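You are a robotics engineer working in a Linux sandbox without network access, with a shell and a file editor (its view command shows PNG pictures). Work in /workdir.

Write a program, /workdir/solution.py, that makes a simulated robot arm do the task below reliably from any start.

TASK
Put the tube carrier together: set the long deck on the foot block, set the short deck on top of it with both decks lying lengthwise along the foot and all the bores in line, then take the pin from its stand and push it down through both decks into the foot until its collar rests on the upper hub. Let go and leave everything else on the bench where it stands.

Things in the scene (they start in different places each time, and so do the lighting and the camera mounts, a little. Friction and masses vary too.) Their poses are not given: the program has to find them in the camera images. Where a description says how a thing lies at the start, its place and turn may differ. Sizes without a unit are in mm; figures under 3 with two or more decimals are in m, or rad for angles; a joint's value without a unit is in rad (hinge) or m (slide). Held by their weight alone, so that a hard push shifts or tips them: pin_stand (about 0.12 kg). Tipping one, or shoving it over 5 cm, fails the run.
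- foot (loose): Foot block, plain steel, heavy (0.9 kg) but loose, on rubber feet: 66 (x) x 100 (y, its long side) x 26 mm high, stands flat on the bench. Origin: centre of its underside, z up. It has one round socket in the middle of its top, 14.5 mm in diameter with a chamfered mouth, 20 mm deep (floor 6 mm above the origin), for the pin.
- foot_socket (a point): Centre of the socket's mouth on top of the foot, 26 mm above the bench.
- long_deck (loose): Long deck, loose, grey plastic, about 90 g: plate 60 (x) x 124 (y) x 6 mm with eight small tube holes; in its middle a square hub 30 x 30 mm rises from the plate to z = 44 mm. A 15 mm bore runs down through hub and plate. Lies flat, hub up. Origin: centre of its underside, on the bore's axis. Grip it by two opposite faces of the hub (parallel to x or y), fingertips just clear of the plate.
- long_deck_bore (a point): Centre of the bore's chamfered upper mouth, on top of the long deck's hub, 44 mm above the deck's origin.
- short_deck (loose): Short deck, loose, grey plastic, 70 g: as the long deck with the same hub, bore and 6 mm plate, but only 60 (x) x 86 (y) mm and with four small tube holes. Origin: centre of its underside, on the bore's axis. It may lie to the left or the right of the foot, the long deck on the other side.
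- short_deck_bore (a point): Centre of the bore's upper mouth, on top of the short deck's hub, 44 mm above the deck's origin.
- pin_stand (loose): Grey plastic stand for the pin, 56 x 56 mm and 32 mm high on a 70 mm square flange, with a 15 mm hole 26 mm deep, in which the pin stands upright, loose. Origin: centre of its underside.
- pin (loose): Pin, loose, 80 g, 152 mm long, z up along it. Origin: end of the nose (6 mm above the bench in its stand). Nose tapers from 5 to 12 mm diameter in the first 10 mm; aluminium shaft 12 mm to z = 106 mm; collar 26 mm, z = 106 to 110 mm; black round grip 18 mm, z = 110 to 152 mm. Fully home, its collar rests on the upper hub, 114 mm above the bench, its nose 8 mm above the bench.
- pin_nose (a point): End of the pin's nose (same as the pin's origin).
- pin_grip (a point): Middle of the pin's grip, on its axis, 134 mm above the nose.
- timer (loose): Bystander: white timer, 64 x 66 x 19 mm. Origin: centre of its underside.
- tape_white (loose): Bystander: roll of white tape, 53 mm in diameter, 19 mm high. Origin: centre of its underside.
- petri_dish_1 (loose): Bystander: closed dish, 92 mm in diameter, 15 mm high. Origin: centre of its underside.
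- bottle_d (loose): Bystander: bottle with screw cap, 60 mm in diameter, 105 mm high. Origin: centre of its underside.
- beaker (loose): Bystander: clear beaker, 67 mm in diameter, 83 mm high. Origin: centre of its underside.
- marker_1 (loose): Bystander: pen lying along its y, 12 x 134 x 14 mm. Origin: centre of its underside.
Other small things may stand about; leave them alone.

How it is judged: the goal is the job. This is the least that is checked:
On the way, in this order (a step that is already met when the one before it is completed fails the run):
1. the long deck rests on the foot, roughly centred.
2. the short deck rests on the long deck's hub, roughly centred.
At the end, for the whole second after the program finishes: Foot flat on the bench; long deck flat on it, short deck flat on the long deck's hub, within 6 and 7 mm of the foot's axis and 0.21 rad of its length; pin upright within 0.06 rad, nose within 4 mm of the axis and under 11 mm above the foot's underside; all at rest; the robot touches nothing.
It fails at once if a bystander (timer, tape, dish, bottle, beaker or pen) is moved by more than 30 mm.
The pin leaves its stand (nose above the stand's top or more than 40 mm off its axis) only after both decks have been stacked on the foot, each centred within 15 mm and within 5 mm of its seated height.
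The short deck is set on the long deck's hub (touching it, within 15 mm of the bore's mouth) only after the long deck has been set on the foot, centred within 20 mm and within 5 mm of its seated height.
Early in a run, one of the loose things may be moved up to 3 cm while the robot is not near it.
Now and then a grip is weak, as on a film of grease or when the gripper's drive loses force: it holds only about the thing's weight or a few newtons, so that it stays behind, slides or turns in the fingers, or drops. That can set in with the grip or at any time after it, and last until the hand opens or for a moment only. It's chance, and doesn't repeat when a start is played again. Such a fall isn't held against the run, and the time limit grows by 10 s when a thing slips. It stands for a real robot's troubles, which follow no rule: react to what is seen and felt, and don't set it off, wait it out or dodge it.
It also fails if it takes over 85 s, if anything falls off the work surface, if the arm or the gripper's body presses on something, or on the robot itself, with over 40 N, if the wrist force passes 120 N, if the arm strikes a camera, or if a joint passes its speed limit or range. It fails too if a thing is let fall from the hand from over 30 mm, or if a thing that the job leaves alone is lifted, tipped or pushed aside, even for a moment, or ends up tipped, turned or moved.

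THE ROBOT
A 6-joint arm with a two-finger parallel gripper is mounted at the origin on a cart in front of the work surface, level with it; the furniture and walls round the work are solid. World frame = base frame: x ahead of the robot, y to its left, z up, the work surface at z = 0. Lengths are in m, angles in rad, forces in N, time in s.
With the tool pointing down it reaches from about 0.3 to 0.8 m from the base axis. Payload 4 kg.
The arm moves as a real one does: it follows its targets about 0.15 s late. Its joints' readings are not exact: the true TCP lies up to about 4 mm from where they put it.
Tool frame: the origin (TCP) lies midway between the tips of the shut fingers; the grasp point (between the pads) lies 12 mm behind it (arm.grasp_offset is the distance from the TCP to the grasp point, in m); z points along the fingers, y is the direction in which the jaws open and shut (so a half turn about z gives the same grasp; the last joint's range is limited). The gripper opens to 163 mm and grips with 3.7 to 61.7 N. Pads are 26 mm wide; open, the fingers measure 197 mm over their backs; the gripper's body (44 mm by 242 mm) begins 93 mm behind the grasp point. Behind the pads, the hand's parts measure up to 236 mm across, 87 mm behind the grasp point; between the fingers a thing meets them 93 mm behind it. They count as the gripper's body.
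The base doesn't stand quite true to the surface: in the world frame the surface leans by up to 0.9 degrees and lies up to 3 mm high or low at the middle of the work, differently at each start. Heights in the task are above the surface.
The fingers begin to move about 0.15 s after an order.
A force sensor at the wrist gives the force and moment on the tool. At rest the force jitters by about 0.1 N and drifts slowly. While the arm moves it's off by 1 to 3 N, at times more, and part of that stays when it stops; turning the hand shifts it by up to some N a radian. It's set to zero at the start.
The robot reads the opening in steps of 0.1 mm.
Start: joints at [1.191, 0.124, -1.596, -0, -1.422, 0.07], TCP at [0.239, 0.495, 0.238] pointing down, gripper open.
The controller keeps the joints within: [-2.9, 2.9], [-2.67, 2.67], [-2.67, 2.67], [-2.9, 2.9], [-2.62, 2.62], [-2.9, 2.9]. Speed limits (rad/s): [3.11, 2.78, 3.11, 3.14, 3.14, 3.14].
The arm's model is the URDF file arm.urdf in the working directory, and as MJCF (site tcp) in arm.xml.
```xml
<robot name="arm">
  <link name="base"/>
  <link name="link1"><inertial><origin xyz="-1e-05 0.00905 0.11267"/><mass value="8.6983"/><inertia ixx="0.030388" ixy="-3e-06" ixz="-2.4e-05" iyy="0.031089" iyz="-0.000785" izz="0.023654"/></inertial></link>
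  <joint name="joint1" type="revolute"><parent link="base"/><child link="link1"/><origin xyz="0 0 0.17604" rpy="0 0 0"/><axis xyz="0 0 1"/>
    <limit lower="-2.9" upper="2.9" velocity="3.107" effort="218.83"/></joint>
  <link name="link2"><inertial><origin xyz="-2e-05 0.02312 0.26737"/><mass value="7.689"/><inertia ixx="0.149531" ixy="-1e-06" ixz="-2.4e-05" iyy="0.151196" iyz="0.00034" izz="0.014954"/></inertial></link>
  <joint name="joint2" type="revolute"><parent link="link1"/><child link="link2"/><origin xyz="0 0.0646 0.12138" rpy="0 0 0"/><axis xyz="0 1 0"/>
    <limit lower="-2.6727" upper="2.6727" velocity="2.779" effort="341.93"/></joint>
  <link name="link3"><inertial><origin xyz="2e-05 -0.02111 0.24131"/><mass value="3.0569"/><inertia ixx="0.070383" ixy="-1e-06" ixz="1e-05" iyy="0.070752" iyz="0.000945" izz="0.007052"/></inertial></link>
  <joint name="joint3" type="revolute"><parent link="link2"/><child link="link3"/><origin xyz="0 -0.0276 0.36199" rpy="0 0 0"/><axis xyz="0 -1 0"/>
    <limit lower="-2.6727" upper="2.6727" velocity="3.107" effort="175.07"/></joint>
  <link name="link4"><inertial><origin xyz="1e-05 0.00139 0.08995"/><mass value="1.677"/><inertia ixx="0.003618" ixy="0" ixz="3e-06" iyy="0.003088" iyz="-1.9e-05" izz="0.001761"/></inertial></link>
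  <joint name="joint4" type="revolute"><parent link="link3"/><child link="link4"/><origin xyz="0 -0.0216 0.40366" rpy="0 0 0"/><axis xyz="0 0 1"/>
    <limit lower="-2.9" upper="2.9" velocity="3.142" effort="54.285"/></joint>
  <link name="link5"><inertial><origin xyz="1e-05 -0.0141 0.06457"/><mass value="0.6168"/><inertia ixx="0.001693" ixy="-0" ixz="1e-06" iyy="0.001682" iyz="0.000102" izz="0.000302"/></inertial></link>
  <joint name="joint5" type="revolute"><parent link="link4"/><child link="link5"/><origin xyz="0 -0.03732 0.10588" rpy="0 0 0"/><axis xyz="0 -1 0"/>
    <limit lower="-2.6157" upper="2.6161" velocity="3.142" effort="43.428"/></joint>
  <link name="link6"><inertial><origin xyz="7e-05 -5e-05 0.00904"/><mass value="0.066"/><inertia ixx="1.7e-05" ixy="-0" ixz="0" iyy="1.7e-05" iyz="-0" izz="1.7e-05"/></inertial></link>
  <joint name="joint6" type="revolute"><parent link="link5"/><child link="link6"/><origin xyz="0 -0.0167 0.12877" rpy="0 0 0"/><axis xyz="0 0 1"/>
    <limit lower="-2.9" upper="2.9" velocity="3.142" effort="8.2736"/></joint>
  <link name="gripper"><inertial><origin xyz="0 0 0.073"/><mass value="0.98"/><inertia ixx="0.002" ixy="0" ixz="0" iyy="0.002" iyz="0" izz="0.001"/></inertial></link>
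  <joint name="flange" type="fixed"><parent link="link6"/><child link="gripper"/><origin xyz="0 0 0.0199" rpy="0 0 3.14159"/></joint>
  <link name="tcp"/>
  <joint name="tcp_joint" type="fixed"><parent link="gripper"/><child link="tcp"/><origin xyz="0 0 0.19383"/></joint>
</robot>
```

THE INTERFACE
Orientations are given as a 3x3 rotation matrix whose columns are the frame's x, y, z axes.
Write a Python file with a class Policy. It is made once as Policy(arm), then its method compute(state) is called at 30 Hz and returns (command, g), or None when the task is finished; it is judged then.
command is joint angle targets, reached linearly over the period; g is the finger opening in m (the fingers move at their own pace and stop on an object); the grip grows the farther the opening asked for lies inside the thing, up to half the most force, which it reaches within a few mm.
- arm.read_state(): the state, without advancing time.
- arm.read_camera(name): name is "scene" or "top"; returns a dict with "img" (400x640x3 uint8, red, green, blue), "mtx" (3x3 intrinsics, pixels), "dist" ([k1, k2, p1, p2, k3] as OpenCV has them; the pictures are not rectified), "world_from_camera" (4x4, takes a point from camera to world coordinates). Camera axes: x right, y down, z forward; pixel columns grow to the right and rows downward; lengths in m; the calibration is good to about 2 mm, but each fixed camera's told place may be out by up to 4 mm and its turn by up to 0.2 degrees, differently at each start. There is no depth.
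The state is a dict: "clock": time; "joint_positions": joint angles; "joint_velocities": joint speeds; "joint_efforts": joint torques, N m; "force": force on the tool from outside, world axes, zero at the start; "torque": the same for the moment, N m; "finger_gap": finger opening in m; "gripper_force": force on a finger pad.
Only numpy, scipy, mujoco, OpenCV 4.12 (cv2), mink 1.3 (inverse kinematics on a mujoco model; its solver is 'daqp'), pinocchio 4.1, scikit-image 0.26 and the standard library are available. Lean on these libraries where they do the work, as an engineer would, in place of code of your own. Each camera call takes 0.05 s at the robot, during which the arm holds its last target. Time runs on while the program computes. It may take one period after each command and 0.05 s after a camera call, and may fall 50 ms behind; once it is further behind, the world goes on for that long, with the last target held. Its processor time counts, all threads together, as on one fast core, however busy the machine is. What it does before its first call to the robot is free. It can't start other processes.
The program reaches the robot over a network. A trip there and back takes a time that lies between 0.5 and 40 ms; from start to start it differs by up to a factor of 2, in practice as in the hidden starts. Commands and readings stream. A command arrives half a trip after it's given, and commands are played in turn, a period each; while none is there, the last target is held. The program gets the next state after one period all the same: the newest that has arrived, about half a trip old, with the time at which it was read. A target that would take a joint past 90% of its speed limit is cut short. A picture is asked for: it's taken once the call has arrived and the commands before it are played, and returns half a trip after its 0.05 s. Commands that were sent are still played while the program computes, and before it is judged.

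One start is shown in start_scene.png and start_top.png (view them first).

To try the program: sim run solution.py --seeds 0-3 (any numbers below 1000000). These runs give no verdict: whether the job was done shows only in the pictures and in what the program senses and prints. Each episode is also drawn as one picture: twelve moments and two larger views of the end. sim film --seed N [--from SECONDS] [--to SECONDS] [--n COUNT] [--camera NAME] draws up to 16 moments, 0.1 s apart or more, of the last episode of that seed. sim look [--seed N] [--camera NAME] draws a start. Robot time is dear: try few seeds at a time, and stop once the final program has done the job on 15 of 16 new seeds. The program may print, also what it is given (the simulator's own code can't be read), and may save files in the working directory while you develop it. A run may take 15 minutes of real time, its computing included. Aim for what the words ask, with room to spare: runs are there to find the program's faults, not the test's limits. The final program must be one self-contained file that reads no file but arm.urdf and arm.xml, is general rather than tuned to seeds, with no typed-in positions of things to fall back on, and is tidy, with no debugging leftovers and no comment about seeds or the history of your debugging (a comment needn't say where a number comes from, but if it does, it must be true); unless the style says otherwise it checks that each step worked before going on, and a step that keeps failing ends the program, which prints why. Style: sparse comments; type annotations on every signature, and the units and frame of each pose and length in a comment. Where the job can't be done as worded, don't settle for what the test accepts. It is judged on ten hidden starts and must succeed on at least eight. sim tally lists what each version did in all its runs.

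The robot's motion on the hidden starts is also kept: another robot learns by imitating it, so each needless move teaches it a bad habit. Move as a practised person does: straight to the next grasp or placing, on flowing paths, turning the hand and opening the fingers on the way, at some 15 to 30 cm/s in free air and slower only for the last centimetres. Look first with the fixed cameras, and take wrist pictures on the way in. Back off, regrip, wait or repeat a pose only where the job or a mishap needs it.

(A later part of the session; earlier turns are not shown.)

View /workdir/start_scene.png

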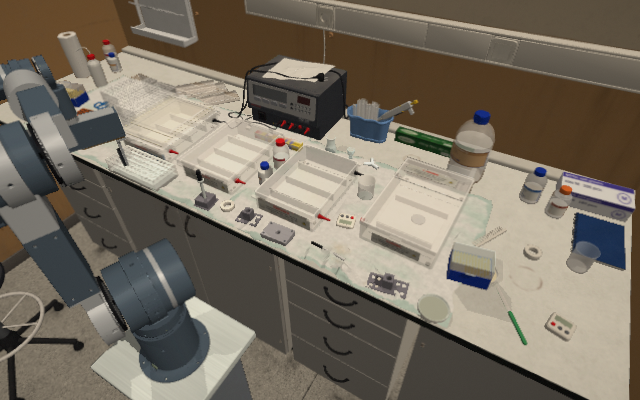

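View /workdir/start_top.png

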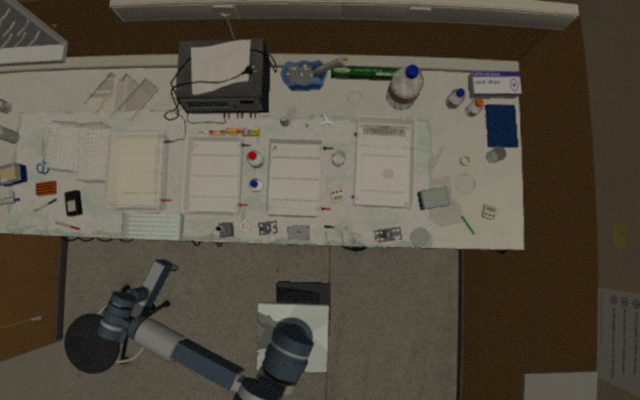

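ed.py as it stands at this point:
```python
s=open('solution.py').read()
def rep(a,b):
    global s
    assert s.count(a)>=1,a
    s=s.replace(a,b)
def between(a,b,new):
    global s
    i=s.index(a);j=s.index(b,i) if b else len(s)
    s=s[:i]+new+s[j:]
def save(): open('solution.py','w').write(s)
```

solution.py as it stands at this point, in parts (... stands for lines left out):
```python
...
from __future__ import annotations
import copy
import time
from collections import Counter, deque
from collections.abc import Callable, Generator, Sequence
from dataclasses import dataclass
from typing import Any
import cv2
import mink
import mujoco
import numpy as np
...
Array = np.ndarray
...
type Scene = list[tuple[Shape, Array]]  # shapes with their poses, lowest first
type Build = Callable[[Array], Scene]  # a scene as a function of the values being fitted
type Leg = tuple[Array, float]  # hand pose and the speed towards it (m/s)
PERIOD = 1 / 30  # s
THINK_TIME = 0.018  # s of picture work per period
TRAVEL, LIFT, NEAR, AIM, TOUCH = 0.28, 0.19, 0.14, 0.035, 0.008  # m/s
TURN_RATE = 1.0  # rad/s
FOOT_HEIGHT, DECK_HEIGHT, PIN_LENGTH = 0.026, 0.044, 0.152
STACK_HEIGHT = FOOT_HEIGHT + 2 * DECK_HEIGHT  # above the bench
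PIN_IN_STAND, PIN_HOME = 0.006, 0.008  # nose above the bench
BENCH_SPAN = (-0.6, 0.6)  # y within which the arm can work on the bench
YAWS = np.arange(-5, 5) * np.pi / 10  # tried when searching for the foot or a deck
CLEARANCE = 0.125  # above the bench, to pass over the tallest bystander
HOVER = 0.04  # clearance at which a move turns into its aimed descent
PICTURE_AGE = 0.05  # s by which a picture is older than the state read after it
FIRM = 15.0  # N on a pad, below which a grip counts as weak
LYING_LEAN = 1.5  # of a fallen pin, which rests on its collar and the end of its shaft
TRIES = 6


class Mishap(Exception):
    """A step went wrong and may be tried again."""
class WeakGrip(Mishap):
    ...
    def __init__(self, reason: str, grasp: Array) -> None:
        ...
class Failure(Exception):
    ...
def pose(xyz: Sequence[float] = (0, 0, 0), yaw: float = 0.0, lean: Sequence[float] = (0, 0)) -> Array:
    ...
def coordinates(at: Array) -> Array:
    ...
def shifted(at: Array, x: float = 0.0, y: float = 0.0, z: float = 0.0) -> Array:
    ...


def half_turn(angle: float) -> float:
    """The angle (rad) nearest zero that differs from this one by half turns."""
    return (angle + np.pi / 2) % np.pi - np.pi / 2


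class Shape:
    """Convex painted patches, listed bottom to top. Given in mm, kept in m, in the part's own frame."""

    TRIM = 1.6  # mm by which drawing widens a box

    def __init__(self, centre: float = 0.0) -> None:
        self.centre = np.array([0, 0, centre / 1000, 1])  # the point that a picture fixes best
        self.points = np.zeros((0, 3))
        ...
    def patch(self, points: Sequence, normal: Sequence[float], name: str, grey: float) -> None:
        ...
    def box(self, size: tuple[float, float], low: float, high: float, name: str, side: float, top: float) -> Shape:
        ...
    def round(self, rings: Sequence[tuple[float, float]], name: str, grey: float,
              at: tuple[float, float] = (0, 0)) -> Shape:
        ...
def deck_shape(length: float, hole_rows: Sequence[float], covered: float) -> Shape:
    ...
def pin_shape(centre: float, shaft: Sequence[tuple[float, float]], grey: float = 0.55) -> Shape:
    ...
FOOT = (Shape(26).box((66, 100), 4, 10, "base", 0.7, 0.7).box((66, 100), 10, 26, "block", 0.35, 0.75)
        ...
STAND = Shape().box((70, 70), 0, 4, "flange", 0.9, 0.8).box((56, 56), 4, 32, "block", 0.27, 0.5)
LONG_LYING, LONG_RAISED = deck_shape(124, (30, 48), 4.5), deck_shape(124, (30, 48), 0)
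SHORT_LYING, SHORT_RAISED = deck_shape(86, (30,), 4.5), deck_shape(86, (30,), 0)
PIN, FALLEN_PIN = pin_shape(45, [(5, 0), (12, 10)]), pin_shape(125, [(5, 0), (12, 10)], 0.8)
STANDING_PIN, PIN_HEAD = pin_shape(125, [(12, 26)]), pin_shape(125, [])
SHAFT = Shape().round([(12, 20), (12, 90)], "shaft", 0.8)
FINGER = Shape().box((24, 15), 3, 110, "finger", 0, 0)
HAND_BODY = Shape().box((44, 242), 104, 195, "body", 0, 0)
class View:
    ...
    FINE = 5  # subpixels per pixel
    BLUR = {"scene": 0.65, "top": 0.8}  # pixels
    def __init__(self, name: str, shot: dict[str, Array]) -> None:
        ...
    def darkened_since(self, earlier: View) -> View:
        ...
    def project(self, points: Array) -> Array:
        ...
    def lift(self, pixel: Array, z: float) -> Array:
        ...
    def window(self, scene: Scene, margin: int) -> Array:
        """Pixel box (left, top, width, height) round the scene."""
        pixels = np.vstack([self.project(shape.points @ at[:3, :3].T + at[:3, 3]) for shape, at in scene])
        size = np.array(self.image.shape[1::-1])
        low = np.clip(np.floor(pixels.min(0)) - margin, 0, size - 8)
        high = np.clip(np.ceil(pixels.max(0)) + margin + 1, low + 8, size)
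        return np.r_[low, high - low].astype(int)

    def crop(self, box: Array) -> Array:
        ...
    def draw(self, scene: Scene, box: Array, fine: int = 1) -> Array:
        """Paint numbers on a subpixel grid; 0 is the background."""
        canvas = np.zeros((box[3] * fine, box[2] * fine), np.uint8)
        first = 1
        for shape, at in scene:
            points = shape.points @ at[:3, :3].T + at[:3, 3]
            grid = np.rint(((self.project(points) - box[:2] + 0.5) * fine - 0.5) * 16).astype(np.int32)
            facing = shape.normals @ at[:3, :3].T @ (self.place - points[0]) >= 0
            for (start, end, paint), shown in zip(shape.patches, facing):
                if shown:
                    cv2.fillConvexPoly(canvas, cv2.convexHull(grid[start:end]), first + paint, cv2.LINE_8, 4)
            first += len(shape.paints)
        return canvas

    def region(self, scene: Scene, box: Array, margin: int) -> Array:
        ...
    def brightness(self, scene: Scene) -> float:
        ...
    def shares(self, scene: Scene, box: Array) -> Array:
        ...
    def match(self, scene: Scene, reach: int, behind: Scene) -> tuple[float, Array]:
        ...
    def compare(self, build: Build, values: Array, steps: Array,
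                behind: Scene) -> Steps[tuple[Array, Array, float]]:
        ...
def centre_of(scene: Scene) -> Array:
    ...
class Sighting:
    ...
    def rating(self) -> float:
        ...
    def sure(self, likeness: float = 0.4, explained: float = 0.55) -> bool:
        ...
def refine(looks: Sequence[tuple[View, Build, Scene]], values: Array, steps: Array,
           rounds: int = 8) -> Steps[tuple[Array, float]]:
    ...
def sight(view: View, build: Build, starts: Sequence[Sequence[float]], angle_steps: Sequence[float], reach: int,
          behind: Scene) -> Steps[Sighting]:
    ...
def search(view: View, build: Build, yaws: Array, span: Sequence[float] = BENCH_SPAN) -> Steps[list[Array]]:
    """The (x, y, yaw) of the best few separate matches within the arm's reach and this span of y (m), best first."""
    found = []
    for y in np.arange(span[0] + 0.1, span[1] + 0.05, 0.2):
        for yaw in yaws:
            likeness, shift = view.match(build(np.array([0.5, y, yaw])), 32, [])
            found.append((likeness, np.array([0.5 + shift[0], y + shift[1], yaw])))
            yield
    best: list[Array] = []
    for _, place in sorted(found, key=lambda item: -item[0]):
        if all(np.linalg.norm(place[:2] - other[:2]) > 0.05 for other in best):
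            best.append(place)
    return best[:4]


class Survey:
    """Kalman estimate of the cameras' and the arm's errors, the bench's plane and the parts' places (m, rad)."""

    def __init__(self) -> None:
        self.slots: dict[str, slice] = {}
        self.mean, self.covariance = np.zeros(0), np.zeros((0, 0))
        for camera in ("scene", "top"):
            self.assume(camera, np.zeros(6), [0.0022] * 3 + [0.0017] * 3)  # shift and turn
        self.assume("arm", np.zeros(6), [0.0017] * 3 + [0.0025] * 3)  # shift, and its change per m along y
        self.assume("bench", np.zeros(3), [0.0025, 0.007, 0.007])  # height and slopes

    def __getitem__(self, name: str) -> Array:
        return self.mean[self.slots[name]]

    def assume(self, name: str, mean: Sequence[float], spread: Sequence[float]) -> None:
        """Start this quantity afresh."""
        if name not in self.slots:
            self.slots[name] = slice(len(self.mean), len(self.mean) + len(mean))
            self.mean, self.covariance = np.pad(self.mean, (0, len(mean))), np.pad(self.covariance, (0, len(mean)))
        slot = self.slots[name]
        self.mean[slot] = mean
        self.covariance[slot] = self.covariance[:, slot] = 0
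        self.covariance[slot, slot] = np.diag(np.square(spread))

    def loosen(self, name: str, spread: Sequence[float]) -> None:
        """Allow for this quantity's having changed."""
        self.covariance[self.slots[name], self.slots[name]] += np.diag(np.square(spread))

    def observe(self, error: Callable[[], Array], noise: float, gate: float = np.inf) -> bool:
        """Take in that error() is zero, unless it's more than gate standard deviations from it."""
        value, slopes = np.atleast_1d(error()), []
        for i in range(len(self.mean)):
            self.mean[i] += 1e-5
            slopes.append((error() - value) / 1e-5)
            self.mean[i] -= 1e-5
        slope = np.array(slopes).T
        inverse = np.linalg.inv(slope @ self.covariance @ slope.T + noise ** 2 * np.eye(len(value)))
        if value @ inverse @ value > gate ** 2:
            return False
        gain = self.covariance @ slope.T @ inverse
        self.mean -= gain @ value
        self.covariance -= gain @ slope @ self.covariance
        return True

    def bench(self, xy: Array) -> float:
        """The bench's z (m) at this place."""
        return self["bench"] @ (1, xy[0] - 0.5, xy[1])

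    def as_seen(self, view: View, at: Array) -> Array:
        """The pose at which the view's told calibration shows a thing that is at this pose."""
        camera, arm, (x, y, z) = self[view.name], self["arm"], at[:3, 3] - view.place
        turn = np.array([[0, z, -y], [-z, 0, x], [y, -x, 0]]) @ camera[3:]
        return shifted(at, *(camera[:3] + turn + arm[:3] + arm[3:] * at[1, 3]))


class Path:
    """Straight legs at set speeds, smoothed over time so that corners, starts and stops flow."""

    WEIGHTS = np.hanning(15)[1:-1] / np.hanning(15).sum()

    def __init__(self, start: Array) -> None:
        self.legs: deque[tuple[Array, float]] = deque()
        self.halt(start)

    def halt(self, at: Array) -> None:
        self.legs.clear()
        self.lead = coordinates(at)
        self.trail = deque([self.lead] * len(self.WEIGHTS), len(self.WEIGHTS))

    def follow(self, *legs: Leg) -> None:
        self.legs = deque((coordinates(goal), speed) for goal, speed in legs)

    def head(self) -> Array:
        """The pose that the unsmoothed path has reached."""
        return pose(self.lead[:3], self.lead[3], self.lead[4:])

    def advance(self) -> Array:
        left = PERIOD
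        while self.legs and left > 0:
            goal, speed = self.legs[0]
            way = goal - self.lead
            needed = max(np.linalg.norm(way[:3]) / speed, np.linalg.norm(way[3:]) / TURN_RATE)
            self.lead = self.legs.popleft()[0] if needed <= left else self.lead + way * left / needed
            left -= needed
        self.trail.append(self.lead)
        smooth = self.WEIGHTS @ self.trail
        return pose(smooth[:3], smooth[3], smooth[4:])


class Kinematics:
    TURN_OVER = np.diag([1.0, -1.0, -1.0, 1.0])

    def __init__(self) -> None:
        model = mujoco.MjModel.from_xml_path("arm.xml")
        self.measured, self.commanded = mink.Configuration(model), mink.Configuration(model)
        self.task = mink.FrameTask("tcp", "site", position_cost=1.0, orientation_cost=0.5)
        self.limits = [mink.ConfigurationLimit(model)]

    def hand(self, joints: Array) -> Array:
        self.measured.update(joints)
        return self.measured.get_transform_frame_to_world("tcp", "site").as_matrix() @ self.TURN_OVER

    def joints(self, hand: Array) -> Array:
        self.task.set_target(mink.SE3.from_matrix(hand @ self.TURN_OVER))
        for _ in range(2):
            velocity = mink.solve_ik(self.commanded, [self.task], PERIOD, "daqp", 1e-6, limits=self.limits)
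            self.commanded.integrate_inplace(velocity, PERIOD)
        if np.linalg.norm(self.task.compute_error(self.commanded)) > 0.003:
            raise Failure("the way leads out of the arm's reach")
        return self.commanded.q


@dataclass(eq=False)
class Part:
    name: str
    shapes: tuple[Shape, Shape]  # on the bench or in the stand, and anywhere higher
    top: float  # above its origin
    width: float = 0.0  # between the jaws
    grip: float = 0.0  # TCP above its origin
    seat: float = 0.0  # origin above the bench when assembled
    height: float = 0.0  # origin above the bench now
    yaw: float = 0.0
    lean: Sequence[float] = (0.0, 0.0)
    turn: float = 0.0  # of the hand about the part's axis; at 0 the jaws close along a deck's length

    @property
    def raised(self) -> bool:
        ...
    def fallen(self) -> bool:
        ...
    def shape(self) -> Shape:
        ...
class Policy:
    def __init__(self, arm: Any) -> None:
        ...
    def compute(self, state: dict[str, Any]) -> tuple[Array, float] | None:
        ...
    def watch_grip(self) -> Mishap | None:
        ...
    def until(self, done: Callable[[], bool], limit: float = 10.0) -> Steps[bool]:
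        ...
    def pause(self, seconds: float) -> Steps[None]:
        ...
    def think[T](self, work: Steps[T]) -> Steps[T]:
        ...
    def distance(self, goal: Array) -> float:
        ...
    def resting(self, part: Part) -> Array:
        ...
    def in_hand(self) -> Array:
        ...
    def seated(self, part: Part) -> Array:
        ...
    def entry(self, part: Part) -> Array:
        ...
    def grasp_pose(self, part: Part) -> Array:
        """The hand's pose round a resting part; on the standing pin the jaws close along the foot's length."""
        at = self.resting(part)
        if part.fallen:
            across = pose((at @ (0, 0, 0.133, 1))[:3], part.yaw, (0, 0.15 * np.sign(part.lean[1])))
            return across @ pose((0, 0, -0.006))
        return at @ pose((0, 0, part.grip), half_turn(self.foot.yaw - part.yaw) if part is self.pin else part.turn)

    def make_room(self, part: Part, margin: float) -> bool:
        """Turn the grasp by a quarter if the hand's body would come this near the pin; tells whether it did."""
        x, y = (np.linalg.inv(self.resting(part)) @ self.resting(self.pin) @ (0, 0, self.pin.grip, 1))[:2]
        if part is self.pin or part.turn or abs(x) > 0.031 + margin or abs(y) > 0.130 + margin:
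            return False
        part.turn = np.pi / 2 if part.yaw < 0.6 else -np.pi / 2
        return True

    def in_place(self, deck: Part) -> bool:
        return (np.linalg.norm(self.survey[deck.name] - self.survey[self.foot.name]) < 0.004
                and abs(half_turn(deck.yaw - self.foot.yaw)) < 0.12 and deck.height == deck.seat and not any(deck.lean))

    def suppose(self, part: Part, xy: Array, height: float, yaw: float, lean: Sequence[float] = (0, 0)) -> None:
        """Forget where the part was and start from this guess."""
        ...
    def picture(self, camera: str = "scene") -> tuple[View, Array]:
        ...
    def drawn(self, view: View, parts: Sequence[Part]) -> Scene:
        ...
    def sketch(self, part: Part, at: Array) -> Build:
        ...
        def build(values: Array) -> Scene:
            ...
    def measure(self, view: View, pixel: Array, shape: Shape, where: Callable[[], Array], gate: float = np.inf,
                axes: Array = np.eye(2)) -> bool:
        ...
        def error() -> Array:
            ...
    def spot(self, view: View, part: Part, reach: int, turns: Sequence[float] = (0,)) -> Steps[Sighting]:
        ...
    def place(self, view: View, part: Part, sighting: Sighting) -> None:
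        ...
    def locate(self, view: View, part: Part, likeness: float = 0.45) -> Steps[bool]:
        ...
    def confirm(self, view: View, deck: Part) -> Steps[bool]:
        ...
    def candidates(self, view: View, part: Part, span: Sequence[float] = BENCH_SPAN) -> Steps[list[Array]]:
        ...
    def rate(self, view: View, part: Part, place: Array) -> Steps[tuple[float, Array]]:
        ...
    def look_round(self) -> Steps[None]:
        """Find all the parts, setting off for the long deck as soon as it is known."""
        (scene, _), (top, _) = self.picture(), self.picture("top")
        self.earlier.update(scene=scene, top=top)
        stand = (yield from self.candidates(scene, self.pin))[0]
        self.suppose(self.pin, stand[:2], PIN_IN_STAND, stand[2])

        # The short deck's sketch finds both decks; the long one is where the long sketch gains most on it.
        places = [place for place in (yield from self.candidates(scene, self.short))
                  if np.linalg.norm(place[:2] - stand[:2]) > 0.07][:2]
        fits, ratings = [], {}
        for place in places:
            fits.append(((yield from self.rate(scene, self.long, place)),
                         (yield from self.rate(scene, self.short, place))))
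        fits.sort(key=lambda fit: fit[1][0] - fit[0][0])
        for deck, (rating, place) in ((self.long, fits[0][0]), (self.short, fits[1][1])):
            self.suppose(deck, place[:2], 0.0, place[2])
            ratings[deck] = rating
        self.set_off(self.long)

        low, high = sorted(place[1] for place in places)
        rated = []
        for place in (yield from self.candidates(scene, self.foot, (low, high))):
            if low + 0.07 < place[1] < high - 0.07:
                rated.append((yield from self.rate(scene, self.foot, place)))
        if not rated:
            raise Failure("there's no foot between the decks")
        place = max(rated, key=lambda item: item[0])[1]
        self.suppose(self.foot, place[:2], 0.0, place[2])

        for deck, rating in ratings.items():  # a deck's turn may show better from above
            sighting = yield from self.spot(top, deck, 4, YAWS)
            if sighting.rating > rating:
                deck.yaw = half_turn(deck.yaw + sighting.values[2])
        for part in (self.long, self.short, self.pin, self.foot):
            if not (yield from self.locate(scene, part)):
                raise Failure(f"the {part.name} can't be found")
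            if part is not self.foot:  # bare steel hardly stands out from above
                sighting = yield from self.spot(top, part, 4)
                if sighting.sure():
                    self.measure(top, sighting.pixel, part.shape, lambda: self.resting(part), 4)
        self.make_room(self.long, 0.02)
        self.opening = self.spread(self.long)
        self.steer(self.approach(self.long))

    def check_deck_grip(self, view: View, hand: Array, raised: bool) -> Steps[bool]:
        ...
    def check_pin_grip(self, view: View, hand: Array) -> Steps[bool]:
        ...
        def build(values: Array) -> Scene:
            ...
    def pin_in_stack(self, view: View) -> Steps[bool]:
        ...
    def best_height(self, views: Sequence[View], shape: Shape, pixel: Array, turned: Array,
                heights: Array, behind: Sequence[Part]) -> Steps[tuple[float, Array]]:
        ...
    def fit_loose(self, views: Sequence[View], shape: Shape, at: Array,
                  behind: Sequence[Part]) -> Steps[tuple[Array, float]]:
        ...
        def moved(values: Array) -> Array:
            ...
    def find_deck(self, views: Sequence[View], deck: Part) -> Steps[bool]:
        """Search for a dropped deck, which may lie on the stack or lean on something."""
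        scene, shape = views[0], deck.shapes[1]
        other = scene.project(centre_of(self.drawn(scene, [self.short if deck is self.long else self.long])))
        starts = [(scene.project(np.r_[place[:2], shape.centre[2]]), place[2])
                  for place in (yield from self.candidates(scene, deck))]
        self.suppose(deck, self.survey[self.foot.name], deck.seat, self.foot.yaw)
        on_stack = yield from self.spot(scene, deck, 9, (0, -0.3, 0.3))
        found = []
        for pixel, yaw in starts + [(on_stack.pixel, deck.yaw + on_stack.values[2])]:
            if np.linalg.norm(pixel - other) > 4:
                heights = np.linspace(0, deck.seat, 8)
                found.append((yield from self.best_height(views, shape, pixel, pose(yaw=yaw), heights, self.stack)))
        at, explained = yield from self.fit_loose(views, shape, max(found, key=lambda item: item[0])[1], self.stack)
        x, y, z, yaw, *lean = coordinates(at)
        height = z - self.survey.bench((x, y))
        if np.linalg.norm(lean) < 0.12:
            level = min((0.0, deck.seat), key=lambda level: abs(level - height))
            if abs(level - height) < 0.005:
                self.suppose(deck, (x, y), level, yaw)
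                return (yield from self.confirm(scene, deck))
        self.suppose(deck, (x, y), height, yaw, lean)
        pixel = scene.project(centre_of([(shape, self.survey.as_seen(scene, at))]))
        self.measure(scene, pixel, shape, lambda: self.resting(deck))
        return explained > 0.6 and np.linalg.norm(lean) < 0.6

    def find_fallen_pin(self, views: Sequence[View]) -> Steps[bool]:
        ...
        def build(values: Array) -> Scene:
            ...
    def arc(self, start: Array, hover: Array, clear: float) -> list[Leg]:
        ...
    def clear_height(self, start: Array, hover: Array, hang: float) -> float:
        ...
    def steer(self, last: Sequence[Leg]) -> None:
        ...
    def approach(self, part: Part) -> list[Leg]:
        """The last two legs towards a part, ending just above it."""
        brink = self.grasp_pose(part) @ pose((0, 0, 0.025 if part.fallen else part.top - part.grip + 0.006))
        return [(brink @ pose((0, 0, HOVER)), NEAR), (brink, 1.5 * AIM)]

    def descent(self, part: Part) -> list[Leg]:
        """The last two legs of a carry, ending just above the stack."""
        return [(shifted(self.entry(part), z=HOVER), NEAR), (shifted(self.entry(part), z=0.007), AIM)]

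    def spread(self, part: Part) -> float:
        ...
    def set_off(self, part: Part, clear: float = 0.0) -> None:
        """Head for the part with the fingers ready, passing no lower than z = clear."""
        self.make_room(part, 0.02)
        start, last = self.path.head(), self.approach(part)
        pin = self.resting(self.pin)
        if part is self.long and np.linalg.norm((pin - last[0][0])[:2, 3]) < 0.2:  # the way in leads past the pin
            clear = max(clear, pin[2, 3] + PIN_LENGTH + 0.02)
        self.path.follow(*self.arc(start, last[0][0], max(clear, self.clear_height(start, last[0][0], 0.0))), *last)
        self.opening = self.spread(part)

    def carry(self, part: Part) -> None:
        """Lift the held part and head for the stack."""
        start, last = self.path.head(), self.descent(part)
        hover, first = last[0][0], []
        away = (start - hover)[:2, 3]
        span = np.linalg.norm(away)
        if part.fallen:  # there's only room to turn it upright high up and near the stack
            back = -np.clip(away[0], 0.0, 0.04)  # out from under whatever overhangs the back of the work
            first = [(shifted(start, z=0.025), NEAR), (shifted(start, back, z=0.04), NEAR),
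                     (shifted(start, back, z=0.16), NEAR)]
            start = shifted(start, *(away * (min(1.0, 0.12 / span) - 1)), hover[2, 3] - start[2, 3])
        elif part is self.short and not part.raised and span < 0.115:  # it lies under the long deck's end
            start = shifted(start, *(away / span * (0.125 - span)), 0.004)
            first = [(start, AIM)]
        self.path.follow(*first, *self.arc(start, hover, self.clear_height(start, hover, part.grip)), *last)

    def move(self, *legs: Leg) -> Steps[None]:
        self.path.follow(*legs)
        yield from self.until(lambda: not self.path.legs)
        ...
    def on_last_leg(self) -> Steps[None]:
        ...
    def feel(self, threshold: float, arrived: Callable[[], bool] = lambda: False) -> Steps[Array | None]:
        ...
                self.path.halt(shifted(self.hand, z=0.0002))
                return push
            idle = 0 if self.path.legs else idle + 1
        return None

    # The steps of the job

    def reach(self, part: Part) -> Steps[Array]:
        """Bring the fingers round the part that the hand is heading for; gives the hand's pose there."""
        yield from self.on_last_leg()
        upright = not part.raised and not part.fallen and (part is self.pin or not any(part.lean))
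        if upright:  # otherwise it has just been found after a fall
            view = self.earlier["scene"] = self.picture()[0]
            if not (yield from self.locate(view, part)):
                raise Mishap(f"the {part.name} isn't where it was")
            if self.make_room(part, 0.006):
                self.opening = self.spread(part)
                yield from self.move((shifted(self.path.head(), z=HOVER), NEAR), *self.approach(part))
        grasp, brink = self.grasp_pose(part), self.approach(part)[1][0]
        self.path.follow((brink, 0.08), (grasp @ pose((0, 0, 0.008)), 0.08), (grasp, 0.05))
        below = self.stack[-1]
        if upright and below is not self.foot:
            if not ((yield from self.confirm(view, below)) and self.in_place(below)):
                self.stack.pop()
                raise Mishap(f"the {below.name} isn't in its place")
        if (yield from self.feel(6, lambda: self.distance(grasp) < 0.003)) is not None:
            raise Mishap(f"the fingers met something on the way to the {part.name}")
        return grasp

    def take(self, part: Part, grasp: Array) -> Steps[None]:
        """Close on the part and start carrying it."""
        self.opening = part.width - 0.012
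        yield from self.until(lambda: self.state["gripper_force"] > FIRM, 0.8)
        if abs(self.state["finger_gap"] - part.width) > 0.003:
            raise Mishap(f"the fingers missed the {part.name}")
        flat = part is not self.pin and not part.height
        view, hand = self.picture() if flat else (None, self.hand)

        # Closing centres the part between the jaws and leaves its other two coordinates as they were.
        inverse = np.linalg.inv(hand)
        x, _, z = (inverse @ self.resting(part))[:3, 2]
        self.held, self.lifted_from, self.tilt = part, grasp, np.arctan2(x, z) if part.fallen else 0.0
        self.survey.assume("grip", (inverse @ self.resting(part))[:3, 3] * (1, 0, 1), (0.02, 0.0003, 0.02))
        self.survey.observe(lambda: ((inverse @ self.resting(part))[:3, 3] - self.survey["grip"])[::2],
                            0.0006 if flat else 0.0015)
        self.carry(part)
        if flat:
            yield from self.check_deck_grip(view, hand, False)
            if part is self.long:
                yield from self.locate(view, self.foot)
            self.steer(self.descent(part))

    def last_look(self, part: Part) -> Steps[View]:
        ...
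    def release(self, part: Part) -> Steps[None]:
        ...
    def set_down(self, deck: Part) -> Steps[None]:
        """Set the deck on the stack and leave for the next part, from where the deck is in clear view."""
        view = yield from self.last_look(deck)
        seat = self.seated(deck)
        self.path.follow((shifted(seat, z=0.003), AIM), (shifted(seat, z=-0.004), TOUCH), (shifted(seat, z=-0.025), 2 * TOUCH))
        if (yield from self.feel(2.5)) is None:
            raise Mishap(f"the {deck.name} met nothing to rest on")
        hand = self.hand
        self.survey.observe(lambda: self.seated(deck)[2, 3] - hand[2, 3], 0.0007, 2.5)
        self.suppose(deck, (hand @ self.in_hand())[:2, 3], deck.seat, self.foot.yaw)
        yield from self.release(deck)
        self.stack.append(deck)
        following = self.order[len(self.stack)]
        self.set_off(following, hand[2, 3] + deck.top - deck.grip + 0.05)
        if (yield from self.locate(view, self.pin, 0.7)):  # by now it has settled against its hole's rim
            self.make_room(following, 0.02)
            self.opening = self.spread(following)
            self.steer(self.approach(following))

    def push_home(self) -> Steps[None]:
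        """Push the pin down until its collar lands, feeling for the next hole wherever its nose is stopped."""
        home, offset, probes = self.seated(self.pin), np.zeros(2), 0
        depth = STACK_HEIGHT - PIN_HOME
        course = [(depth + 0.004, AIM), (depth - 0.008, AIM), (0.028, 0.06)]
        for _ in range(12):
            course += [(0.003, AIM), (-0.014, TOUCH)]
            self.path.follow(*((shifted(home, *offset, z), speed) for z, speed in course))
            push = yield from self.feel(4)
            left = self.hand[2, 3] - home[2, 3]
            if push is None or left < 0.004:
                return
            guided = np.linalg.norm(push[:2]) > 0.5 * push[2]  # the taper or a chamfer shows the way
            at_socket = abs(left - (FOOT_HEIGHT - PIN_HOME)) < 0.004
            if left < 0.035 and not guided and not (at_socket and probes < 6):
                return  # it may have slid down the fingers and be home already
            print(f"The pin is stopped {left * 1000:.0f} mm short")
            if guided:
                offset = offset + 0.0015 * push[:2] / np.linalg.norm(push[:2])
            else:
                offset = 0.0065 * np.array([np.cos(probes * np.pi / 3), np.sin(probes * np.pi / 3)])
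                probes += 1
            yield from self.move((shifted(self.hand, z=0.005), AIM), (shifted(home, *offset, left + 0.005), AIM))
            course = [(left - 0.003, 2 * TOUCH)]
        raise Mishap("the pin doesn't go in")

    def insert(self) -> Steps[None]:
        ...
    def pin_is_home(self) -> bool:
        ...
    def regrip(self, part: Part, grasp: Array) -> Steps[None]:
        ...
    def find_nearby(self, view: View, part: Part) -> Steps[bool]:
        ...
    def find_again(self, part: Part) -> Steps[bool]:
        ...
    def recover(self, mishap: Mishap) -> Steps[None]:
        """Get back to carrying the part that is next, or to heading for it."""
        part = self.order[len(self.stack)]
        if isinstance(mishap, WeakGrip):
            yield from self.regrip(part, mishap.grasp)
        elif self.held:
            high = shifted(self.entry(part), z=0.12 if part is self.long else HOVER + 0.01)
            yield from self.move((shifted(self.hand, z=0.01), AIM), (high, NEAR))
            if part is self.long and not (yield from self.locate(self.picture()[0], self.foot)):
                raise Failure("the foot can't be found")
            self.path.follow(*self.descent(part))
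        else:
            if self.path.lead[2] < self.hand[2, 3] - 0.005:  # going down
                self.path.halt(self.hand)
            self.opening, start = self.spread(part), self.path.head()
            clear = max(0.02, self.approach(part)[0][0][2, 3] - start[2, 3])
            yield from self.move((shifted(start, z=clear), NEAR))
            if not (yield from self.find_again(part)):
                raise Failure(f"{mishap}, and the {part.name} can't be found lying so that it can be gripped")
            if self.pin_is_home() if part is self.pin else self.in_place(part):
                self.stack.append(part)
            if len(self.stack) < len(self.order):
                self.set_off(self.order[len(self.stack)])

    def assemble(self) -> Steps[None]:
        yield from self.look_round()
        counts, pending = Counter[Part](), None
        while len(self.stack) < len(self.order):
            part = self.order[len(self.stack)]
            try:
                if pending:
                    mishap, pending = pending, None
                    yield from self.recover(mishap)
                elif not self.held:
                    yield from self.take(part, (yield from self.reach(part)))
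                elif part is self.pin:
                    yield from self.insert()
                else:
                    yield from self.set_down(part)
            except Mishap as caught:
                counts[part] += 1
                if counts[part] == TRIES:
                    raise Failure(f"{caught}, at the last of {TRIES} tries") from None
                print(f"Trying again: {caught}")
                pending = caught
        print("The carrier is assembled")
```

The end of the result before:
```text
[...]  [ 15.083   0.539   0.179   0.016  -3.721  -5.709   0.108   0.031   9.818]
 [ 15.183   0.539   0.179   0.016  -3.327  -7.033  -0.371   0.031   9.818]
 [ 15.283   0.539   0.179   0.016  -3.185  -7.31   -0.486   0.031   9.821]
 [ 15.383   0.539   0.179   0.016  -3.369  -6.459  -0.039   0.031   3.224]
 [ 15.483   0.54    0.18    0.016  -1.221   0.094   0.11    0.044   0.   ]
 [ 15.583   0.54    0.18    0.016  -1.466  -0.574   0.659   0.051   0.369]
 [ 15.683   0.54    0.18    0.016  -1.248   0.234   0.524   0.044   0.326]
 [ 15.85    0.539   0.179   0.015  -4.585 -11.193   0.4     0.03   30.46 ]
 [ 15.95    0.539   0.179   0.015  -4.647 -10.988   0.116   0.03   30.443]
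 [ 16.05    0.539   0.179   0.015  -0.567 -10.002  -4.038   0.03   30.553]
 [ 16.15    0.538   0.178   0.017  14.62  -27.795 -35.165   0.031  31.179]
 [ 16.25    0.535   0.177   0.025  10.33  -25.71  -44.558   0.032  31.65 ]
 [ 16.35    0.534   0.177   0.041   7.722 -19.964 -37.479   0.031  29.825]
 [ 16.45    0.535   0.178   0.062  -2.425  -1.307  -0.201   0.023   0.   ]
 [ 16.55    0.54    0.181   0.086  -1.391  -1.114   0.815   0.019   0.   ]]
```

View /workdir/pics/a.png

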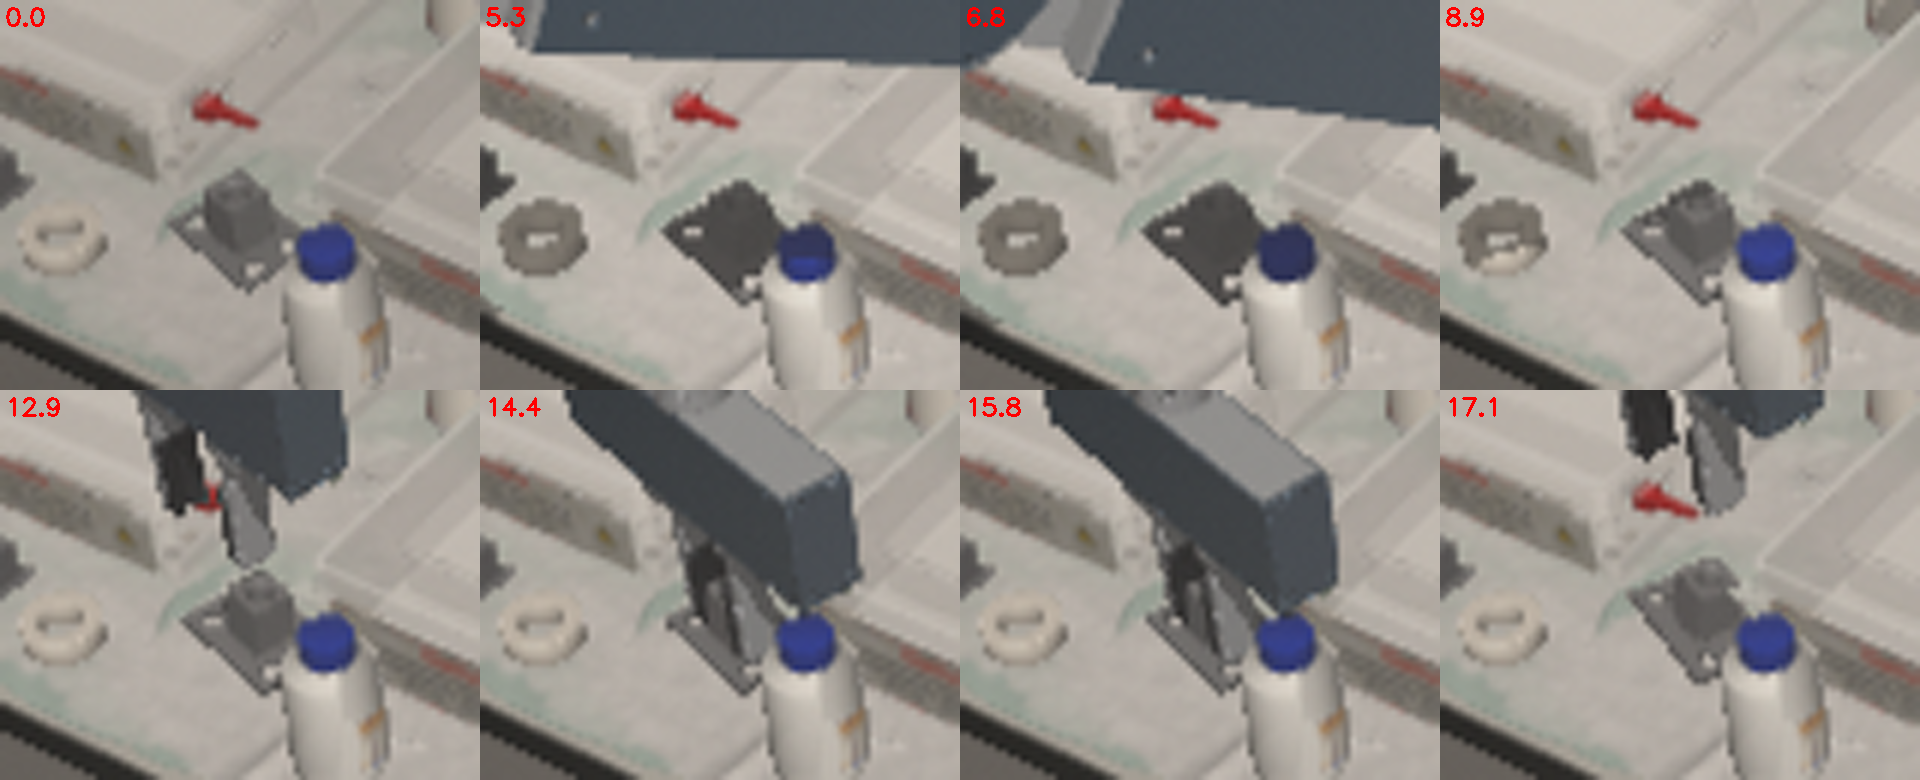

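```bash
cd /workdir && cat > e1.py <<'E'
from ed import *
rep('''TRIES = 6
''','''TRIES = 6
LEEWAY = 0.007  # wanted between the hand or its load and what stands near
# Ways to hold a deck, in order of preference: the hand's turn about the bore and its pitch towards the robot.
GRASPS = ((0.0, 0.0), (0.0, 0.25), (0.0, 0.45), (np.pi / 2, 0.0), (0.0, -0.25), (0.0, 0.6))
# The fixed tanks behind the work, with their overhanging rims and plugs: lowest and highest corner, base frame.
FURNITURE = np.array([((0.550, 0.240, -0.01), (0.9, 0.520, 0.10)), ((0.533, 0.240, 0.05), (0.9, 0.520, 0.10)),
                      ((0.550, -0.11, -0.01), (0.9, 0.130, 0.10)), ((0.533, -0.125, 0.05), (0.9, 0.145, 0.10)),
                      ((0.575, 0.210, 0.045), (0.9, 0.260, 0.08)), ((0.570, -0.160, 0.045), (0.9, -0.11, 0.08)),
                      ((0.595, -0.525, -0.01), (0.9, -0.25, 0.10))])
BODY_BOX = np.array([((-0.022, -0.121, 0.099), (0.022, 0.121, 0.3))])  # the gripper's body, hand frame
''')
rep('''class Shape:
''','''def transform(at: Array, points: Array) -> Array:
    return points @ at[:3, :3].T + at[:3, 3]


def lattice(low: Sequence[float], high: Sequence[float]) -> Array:
    """Points at most 1 cm apart that fill the box between these corners (m)."""
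    axes = [np.linspace(a, b, 1 + int(np.ceil((b - a) / 0.01))) for a, b in zip(low, high)]
    return np.stack(np.meshgrid(*axes), -1).reshape(-1, 3)


def room(points: Array, boxes: Array) -> float:
    """The least gap (m) between the points and the boxes, negative if one lies inside."""
    return float(np.maximum(boxes[:, :1] - points, points - boxes[:, 1:]).max(-1).min())


class Shape:
''')
rep("self.project(shape.points @ at[:3, :3].T + at[:3, 3])","self.project(transform(at, shape.points))")
rep("points = shape.points @ at[:3, :3].T + at[:3, 3]","points = transform(at, shape.points)")
rep('''at 0 the jaws close along a deck's length
''','''at 0 the jaws close along a deck's length
    pitch: float = 0.0  # of the hand about the jaws' direction, towards the robot
    leeway: float = LEEWAY
''')
between('''        return at @ pose((0, 0, part.grip), half_turn''','''    def in_place''','''        if part is self.pin:
            return at @ pose((0, 0, part.grip), half_turn(self.foot.yaw - part.yaw))
        return at @ self.hold(part)

    def hold(self, deck: Part) -> Array:
        """The hand's pose in the deck's frame; a pitched hand grips higher, to keep its pads' corners off the plate."""
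        middle = deck.grip + GRASP_OFFSET + PAD_WIDTH / 2 * abs(np.sin(deck.pitch))
        return pose((0, 0, middle), deck.turn, (0, -deck.pitch)) @ pose((0, 0, -GRASP_OFFSET))

    def grasp_room(self, deck: Part) -> float:
        """The least gap that the hand keeps from the furniture and the pin while taking and placing the deck."""
        side = self.spread(deck) / 2 + FINGER_THICKNESS
        fingers = lattice((-PAD_WIDTH / 2, -side, 0), (PAD_WIDTH / 2, side, 0.1))
        pin = transform(self.resting(self.pin), lattice((0, 0, 0.1), (0, 0, PIN_LENGTH)))
        seat = shifted(self.resting(self.foot), z=deck.seat)
        return min(min(room(transform(hand, fingers), FURNITURE),
                       room(transform(np.linalg.inv(hand), pin), BODY_BOX) - self.pin.width / 2 - 0.002)
                   for hand in (self.grasp_pose(deck), seat @ self.hold(deck)))

    def choose_grasp(self, part: Part) -> bool:
        """Pick the plainest grasp that has room, or else the roomiest; tells whether that's a change."""
        if part is self.pin:
            return False
        before, merits = (part.turn, part.pitch), {}
        for rank, (turn, pitch) in enumerate(GRASPS):
            part.turn, part.pitch = grasp = turn if part.yaw < 0.6 else -turn, pitch
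            merits[grasp] = min(self.grasp_room(part), part.leeway) - 0.0006 * rank
            if merits[grasp] > part.leeway - 0.0006 * (rank + 1):
                break
        part.turn, part.pitch = max(merits, key=merits.get)
        return (part.turn, part.pitch) != before

    def set_back(self, hand: Array, leeway: float) -> float:
        """How far (m) towards the robot of this hand pose the held deck can pass the furniture's overhang."""
        x, y, _ = np.abs(self.held.shape.points).max(0)
        plate = lattice((-x, -y, 0.003), (x, y, 0.003))
        way = np.vstack([transform(hand @ pose((0, 0, rise)) @ self.in_hand(), plate) for rise in (0.03, 0.055, 0.09)])
        return next((back for back in np.arange(0, 0.06, 0.004) if room(way - (back, 0, 0), FURNITURE) > leeway), 0.06)

''')
rep('''FIRM = 15.0''','''GRASP_OFFSET, PAD_WIDTH, FINGER_THICKNESS = 0.012, 0.026, 0.017
FIRM = 15.0''')
rep('''        self.make_room(self.long, 0.02)
        self.opening = self.spread(self.long)
        self.steer(self.approach(self.long))
''','''        self.aim(self.long)
''')
rep('''        self.make_room(part, 0.02)
        start, last''','''        start, last''')
rep('''    def carry(self''','''    def aim(self, part: Part) -> None:
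        """Adapt the way to a part, and the grasp, to the latest sightings."""
        self.choose_grasp(part)
        self.opening = self.spread(part)
        self.steer(self.approach(part))

    def carry(self''')
rep('''        brink = self.grasp_pose(part) @ pose((0, 0, 0.025 if part.fallen else part.top - part.grip + 0.006))
''','''        above = 0.025 if part.fallen else (part.top - part.grip + 0.006) / np.cos(part.pitch)
        brink = self.grasp_pose(part) @ pose((0, 0, above))
''')
rep('''        return [(shifted(self.entry(part), z=HOVER), NEAR), (shifted(self.entry(part), z=0.007), AIM)]
''','''        entry = self.entry(part)
        back = self.set_back(entry, 0.003) if part is self.long else 0.0  # its seat is lower than the overhang
        return [(shifted(entry, -2 * back, z=HOVER), NEAR), (shifted(entry, z=0.007), AIM)]
''')
rep('''            first = [(start, AIM)]
''','''            first = [(start, AIM)]
        if part is not self.pin and (back := self.set_back(start, LEEWAY)):
            first.append((start @ pose((0, 0, 0.012)), NEAR))
            start = shifted(start @ pose((0, 0, 0.025)), -back)
            first.append((start, NEAR))
''')
between('''            if self.make_room(part, 0.006):''','''        return grasp
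''','''            if part is not self.pin and self.grasp_room(part) < 0.003 and self.choose_grasp(part):
                self.opening = self.spread(part)
                yield from self.move((self.path.head() @ pose((0, 0, HOVER)), NEAR), *self.approach(part))
        grasp, brink = self.grasp_pose(part), self.approach(part)[1][0]
        self.path.follow((brink, 0.08), (grasp @ pose((0, 0, 0.008)), 0.08), (grasp, 0.05))
        check = self.check_stack(view) if upright else iter(())
        if (yield from self.feel(6, lambda: next(check, True) and self.distance(grasp) < 0.003)) is not None:
            part.leeway += LEEWAY
            raise Mishap(f"the fingers met something on the way to the {part.name}")
        yield from check
''')
rep('''    def reach(self''','''    def check_stack(self, view: View) -> Steps[None]:
        """See that the deck placed last sits where it should."""
        deck = self.stack[-1]
        if deck is not self.foot and not ((yield from self.confirm(view, deck)) and self.in_place(deck)):
            self.stack.pop()
            raise Mishap(f"the {deck.name} isn't in its place")

    def reach(self''')
rep('''        self.held, self.lifted_from, self.tilt = part, grasp, np.arctan2(x, z) if part.fallen else 0.0
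''','''        self.held, self.lifted_from, self.tilt = part, grasp, np.arctan2(x, z) if part.fallen else part.pitch
''')
between('''        self.set_off(following, hand[2, 3]''','''    def push_home''','''        self.choose_grasp(following)
        self.set_off(following, hand[2, 3] + deck.top - deck.grip + 0.05)
        for part in self.order[len(self.stack):]:  # they may have been moved, and the pin settles in its hole
            yield from self.locate(view, part, 0.7)
        self.aim(following)

''')
rep('''                self.set_off(self.order[len(self.stack)])
''','''                self.choose_grasp(self.order[len(self.stack)])
                self.set_off(self.order[len(self.stack)])
''')
rep("yield from self.move((shifted(start, z=clear), NEAR))","yield from self.move((shifted(start, -clear * np.tan(part.pitch), z=clear), NEAR))")
rep('''                  for place in (yield from self.candidates(scene, deck))]
''','''                  for place in (yield from self.candidates(scene, deck))
                  if np.linalg.norm(place[:2] - self.survey[self.pin.name]) > 0.06]  # the stand looks much the same
''')
save()
E
python e1.py; grep -n make_room solution.py; awk 'length>120{print FILENAME": "FNR}' solution.py
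cat > t18.py <<'E'
from solution import *
import time
L=np.load('lay.npy')
for i,r in enumerate(L):
    P=Policy(None)
    for p,x in zip(P.order,r): P.suppose(p,x[:2],p.height,x[2])
    P.survey.assume('grip',np.zeros(3),[1]*3);out=''
    for d in (P.long,P.short):
        t=time.process_time();P.choose_grasp(d);t=time.process_time()-t
        P.held=d;P.tilt=d.pitch;P.survey['grip'][:]=np.linalg.inv(P.hold(d))[:3,3]
        assert np.allclose(P.in_hand(),np.linalg.inv(P.hold(d)))
        t2=time.process_time();b=P.set_back(P.grasp_pose(d),LEEWAY);t2=time.process_time()-t2
        out+=' | %5.2f %5.2f room %.3f back %.3f in %.3f (%.0f %.0f ms)'%(d.turn,d.pitch,P.grasp_room(d),b,P.set_back(P.entry(d),.003),t*1e3,t2*1e3)
    print(i,out)
E
python t18.py
```

```text
solution.py: 354
solution.py: 906
solution.py: 1102
0  |  0.00  0.00 room 0.027 back 0.000 in 0.000 (2 13 ms) |  0.00  0.00 room 0.027 back 0.000 in 0.000 (13 1 ms)
1  |  0.00  0.00 room 0.033 back 0.000 in 0.000 (13 1 ms) |  0.00  0.00 room 0.031 back 0.000 in 0.000 (1 1 ms)
2  |  0.00  0.00 room 0.036 back 0.000 in 0.000 (2 1 ms) |  0.00  0.00 room 0.036 back 0.000 in 0.000 (1 1 ms)
3  |  0.00  0.00 room 0.021 back 0.008 in 0.000 (2 1 ms) |  0.00  0.00 room 0.027 back 0.000 in 0.000 (1 1 ms)
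4  |  0.00  0.00 room 0.024 back 0.000 in 0.000 (2 1 ms) |  0.00  0.00 room 0.051 back 0.000 in 0.000 (1 1 ms)
5  |  0.00  0.00 room 0.011 back 0.016 in 0.000 (2 2 ms) |  0.00  0.00 room 0.044 back 0.000 in 0.000 (2 1 ms)
6  |  0.00  0.00 room 0.021 back 0.000 in 0.008 (2 1 ms) |  0.00  0.00 room 0.017 back 0.004 in 0.000 (1 1 ms)
7  |  0.00  0.00 room 0.038 back 0.000 in 0.000 (2 1 ms) |  0.00  0.00 room 0.017 back 0.008 in 0.000 (1 1 ms)
8  |  0.00  0.00 room 0.030 back 0.000 in 0.000 (2 1 ms) |  0.00  0.00 room 0.050 back 0.000 in 0.000 (1 1 ms)
9  |  0.00  0.00 room 0.036 back 0.000 in 0.000 (2 1 ms) |  0.00  0.00 room 0.036 back 0.000 in 0.000 (2 1 ms)
10  |  0.00  0.00 room 0.046 back 0.000 in 0.000 (2 1 ms) |  0.00  0.00 room 0.045 back 0.000 in 0.000 (1 1 ms)
11  |  0.00  0.00 room 0.017 back 0.000 in 0.008 (2 1 ms) |  1.57  0.00 room 0.007 back 0.048 in 0.000 (8 4 ms)
12  |  0.00  0.00 room 0.041 back 0.000 in 0.000 (2 1 ms) |  0.00  0.00 room 0.039 back 0.000 in 0.000 (1 1 ms)
13  |  0.00  0.00 room 0.044 back 0.000 in 0.000 (2 1 ms) |  0.00  0.00 room 0.039 back 0.000 in 0.000 (2 1 ms)
14  |  0.00  0.00 room 0.039 back 0.000 in 0.000 (2 1 ms) |  0.00  0.00 room 0.038 back 0.000 in 0.000 (2 1 ms)
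15  |  0.00  0.00 room 0.029 back 0.000 in 0.000 (2 1 ms) |  0.00  0.00 room 0.029 back 0.000 in 0.000 (1 1 ms)
16  |  0.00  0.00 room 0.043 back 0.000 in 0.000 (2 1 ms) |  0.00  0.45 room 0.009 back 0.000 in 0.000 (5 1 ms)
17  |  0.00  0.00 room 0.028 back 0.000 in 0.000 (2 1 ms) |  0.00  0.00 room 0.030 back 0.000 in 0.000 (2 1 ms)
18  |  0.00  0.00 room 0.021 back 0.000 in 0.000 (2 1 ms) |  0.00  0.00 room 0.021 back 0.000 in 0.000 (1 1 ms)
19  |  0.00  0.00 room 0.035 back 0.000 in 0.000 (2 1 ms) |  0.00  0.00 room 0.021 back 0.000 in 0.000 (1 1 ms)
20  |  0.00  0.00 room 0.030 back 0.000 in 0.000 (2 1 ms) |  0.00  0.00 room 0.008 back 0.000 in 0.000 (1 1 ms)
21  |  0.00  0.00 room 0.037 back 0.000 in 0.000 (2 1 ms) |  0.00  0.00 room 0.031 back 0.000 in 0.000 (1 1 ms)
22  |  0.00  0.00 room 0.034 back 0.000 in 0.000 (1 1 ms) |  0.00  0.00 room 0.015 back 0.008 in 0.000 (1 1 ms)
23  |  0.00  0.00 room 0.038 back 0.000 in 0.000 (2 1 ms) |  0.00  0.00 room 0.050 back 0.000 in 0.000 (1 1 ms)
24  |  0.00  0.00 room 0.019 back 0.012 in 0.000 (2 2 ms) |  0.00  0.00 room 0.036 back 0.000 in 0.000 (2 1 ms)
25  |  0.00  0.00 room 0.023 back 0.004 in 0.000 (2 1 ms) |  0.00  0.00 room 0.046 back 0.000 in 0.000 (1 1 ms)
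26  |  0.00  0.00 room 0.036 back 0.000 in 0.000 (2 1 ms) |  0.00  0.00 room 0.036 back 0.000 in 0.000 (1 1 ms)
27  |  0.00  0.00 room 0.018 back 0.008 in 0.000 (1 1 ms) |  0.00  0.00 room 0.051 back 0.000 in 0.000 (1 1 ms)
28  |  0.00  0.00 room 0.048 back 0.000 in 0.000 (2 1 ms) |  0.00  0.00 room 0.039 back 0.000 in 0.000 (2 1 ms)
29  |  0.00  0.00 room 0.044 back 0.000 in 0.000 (2 1 ms) |  0.00  0.00 room 0.044 back 0.000 in 0.000 (1 1 ms)
30  |  0.00  0.00 room 0.031 back 0.000 in 0.000 (2 1 ms) |  0.00  0.00 room 0.063 back 0.000 in 0.000 (2 1 ms)
31  |  0.00  0.00 room 0.034 back 0.000 in 0.000 (1 1 ms) |  0.00  0.00 room 0.034 back 0.000 in 0.000 (2 1 ms)
32  |  0.00  0.00 room 0.038 back 0.000 in 0.000 (2 1 ms) |  0.00  0.00 room 0.034 back 0.000 in 0.000 (1 1 ms)
33  |  0.00  0.00 room 0.044 back 0.000 in 0.000 (2 1 ms) |  0.00  0.00 room 0.044 back 0.000 in 0.000 (1 1 ms)
34  |  1.57  0.00 room 0.008 back 0.052 in 0.000 (6 3 ms) |  0.00  0.00 room 0.030 back 0.000 in 0.000 (1 1 ms)
```

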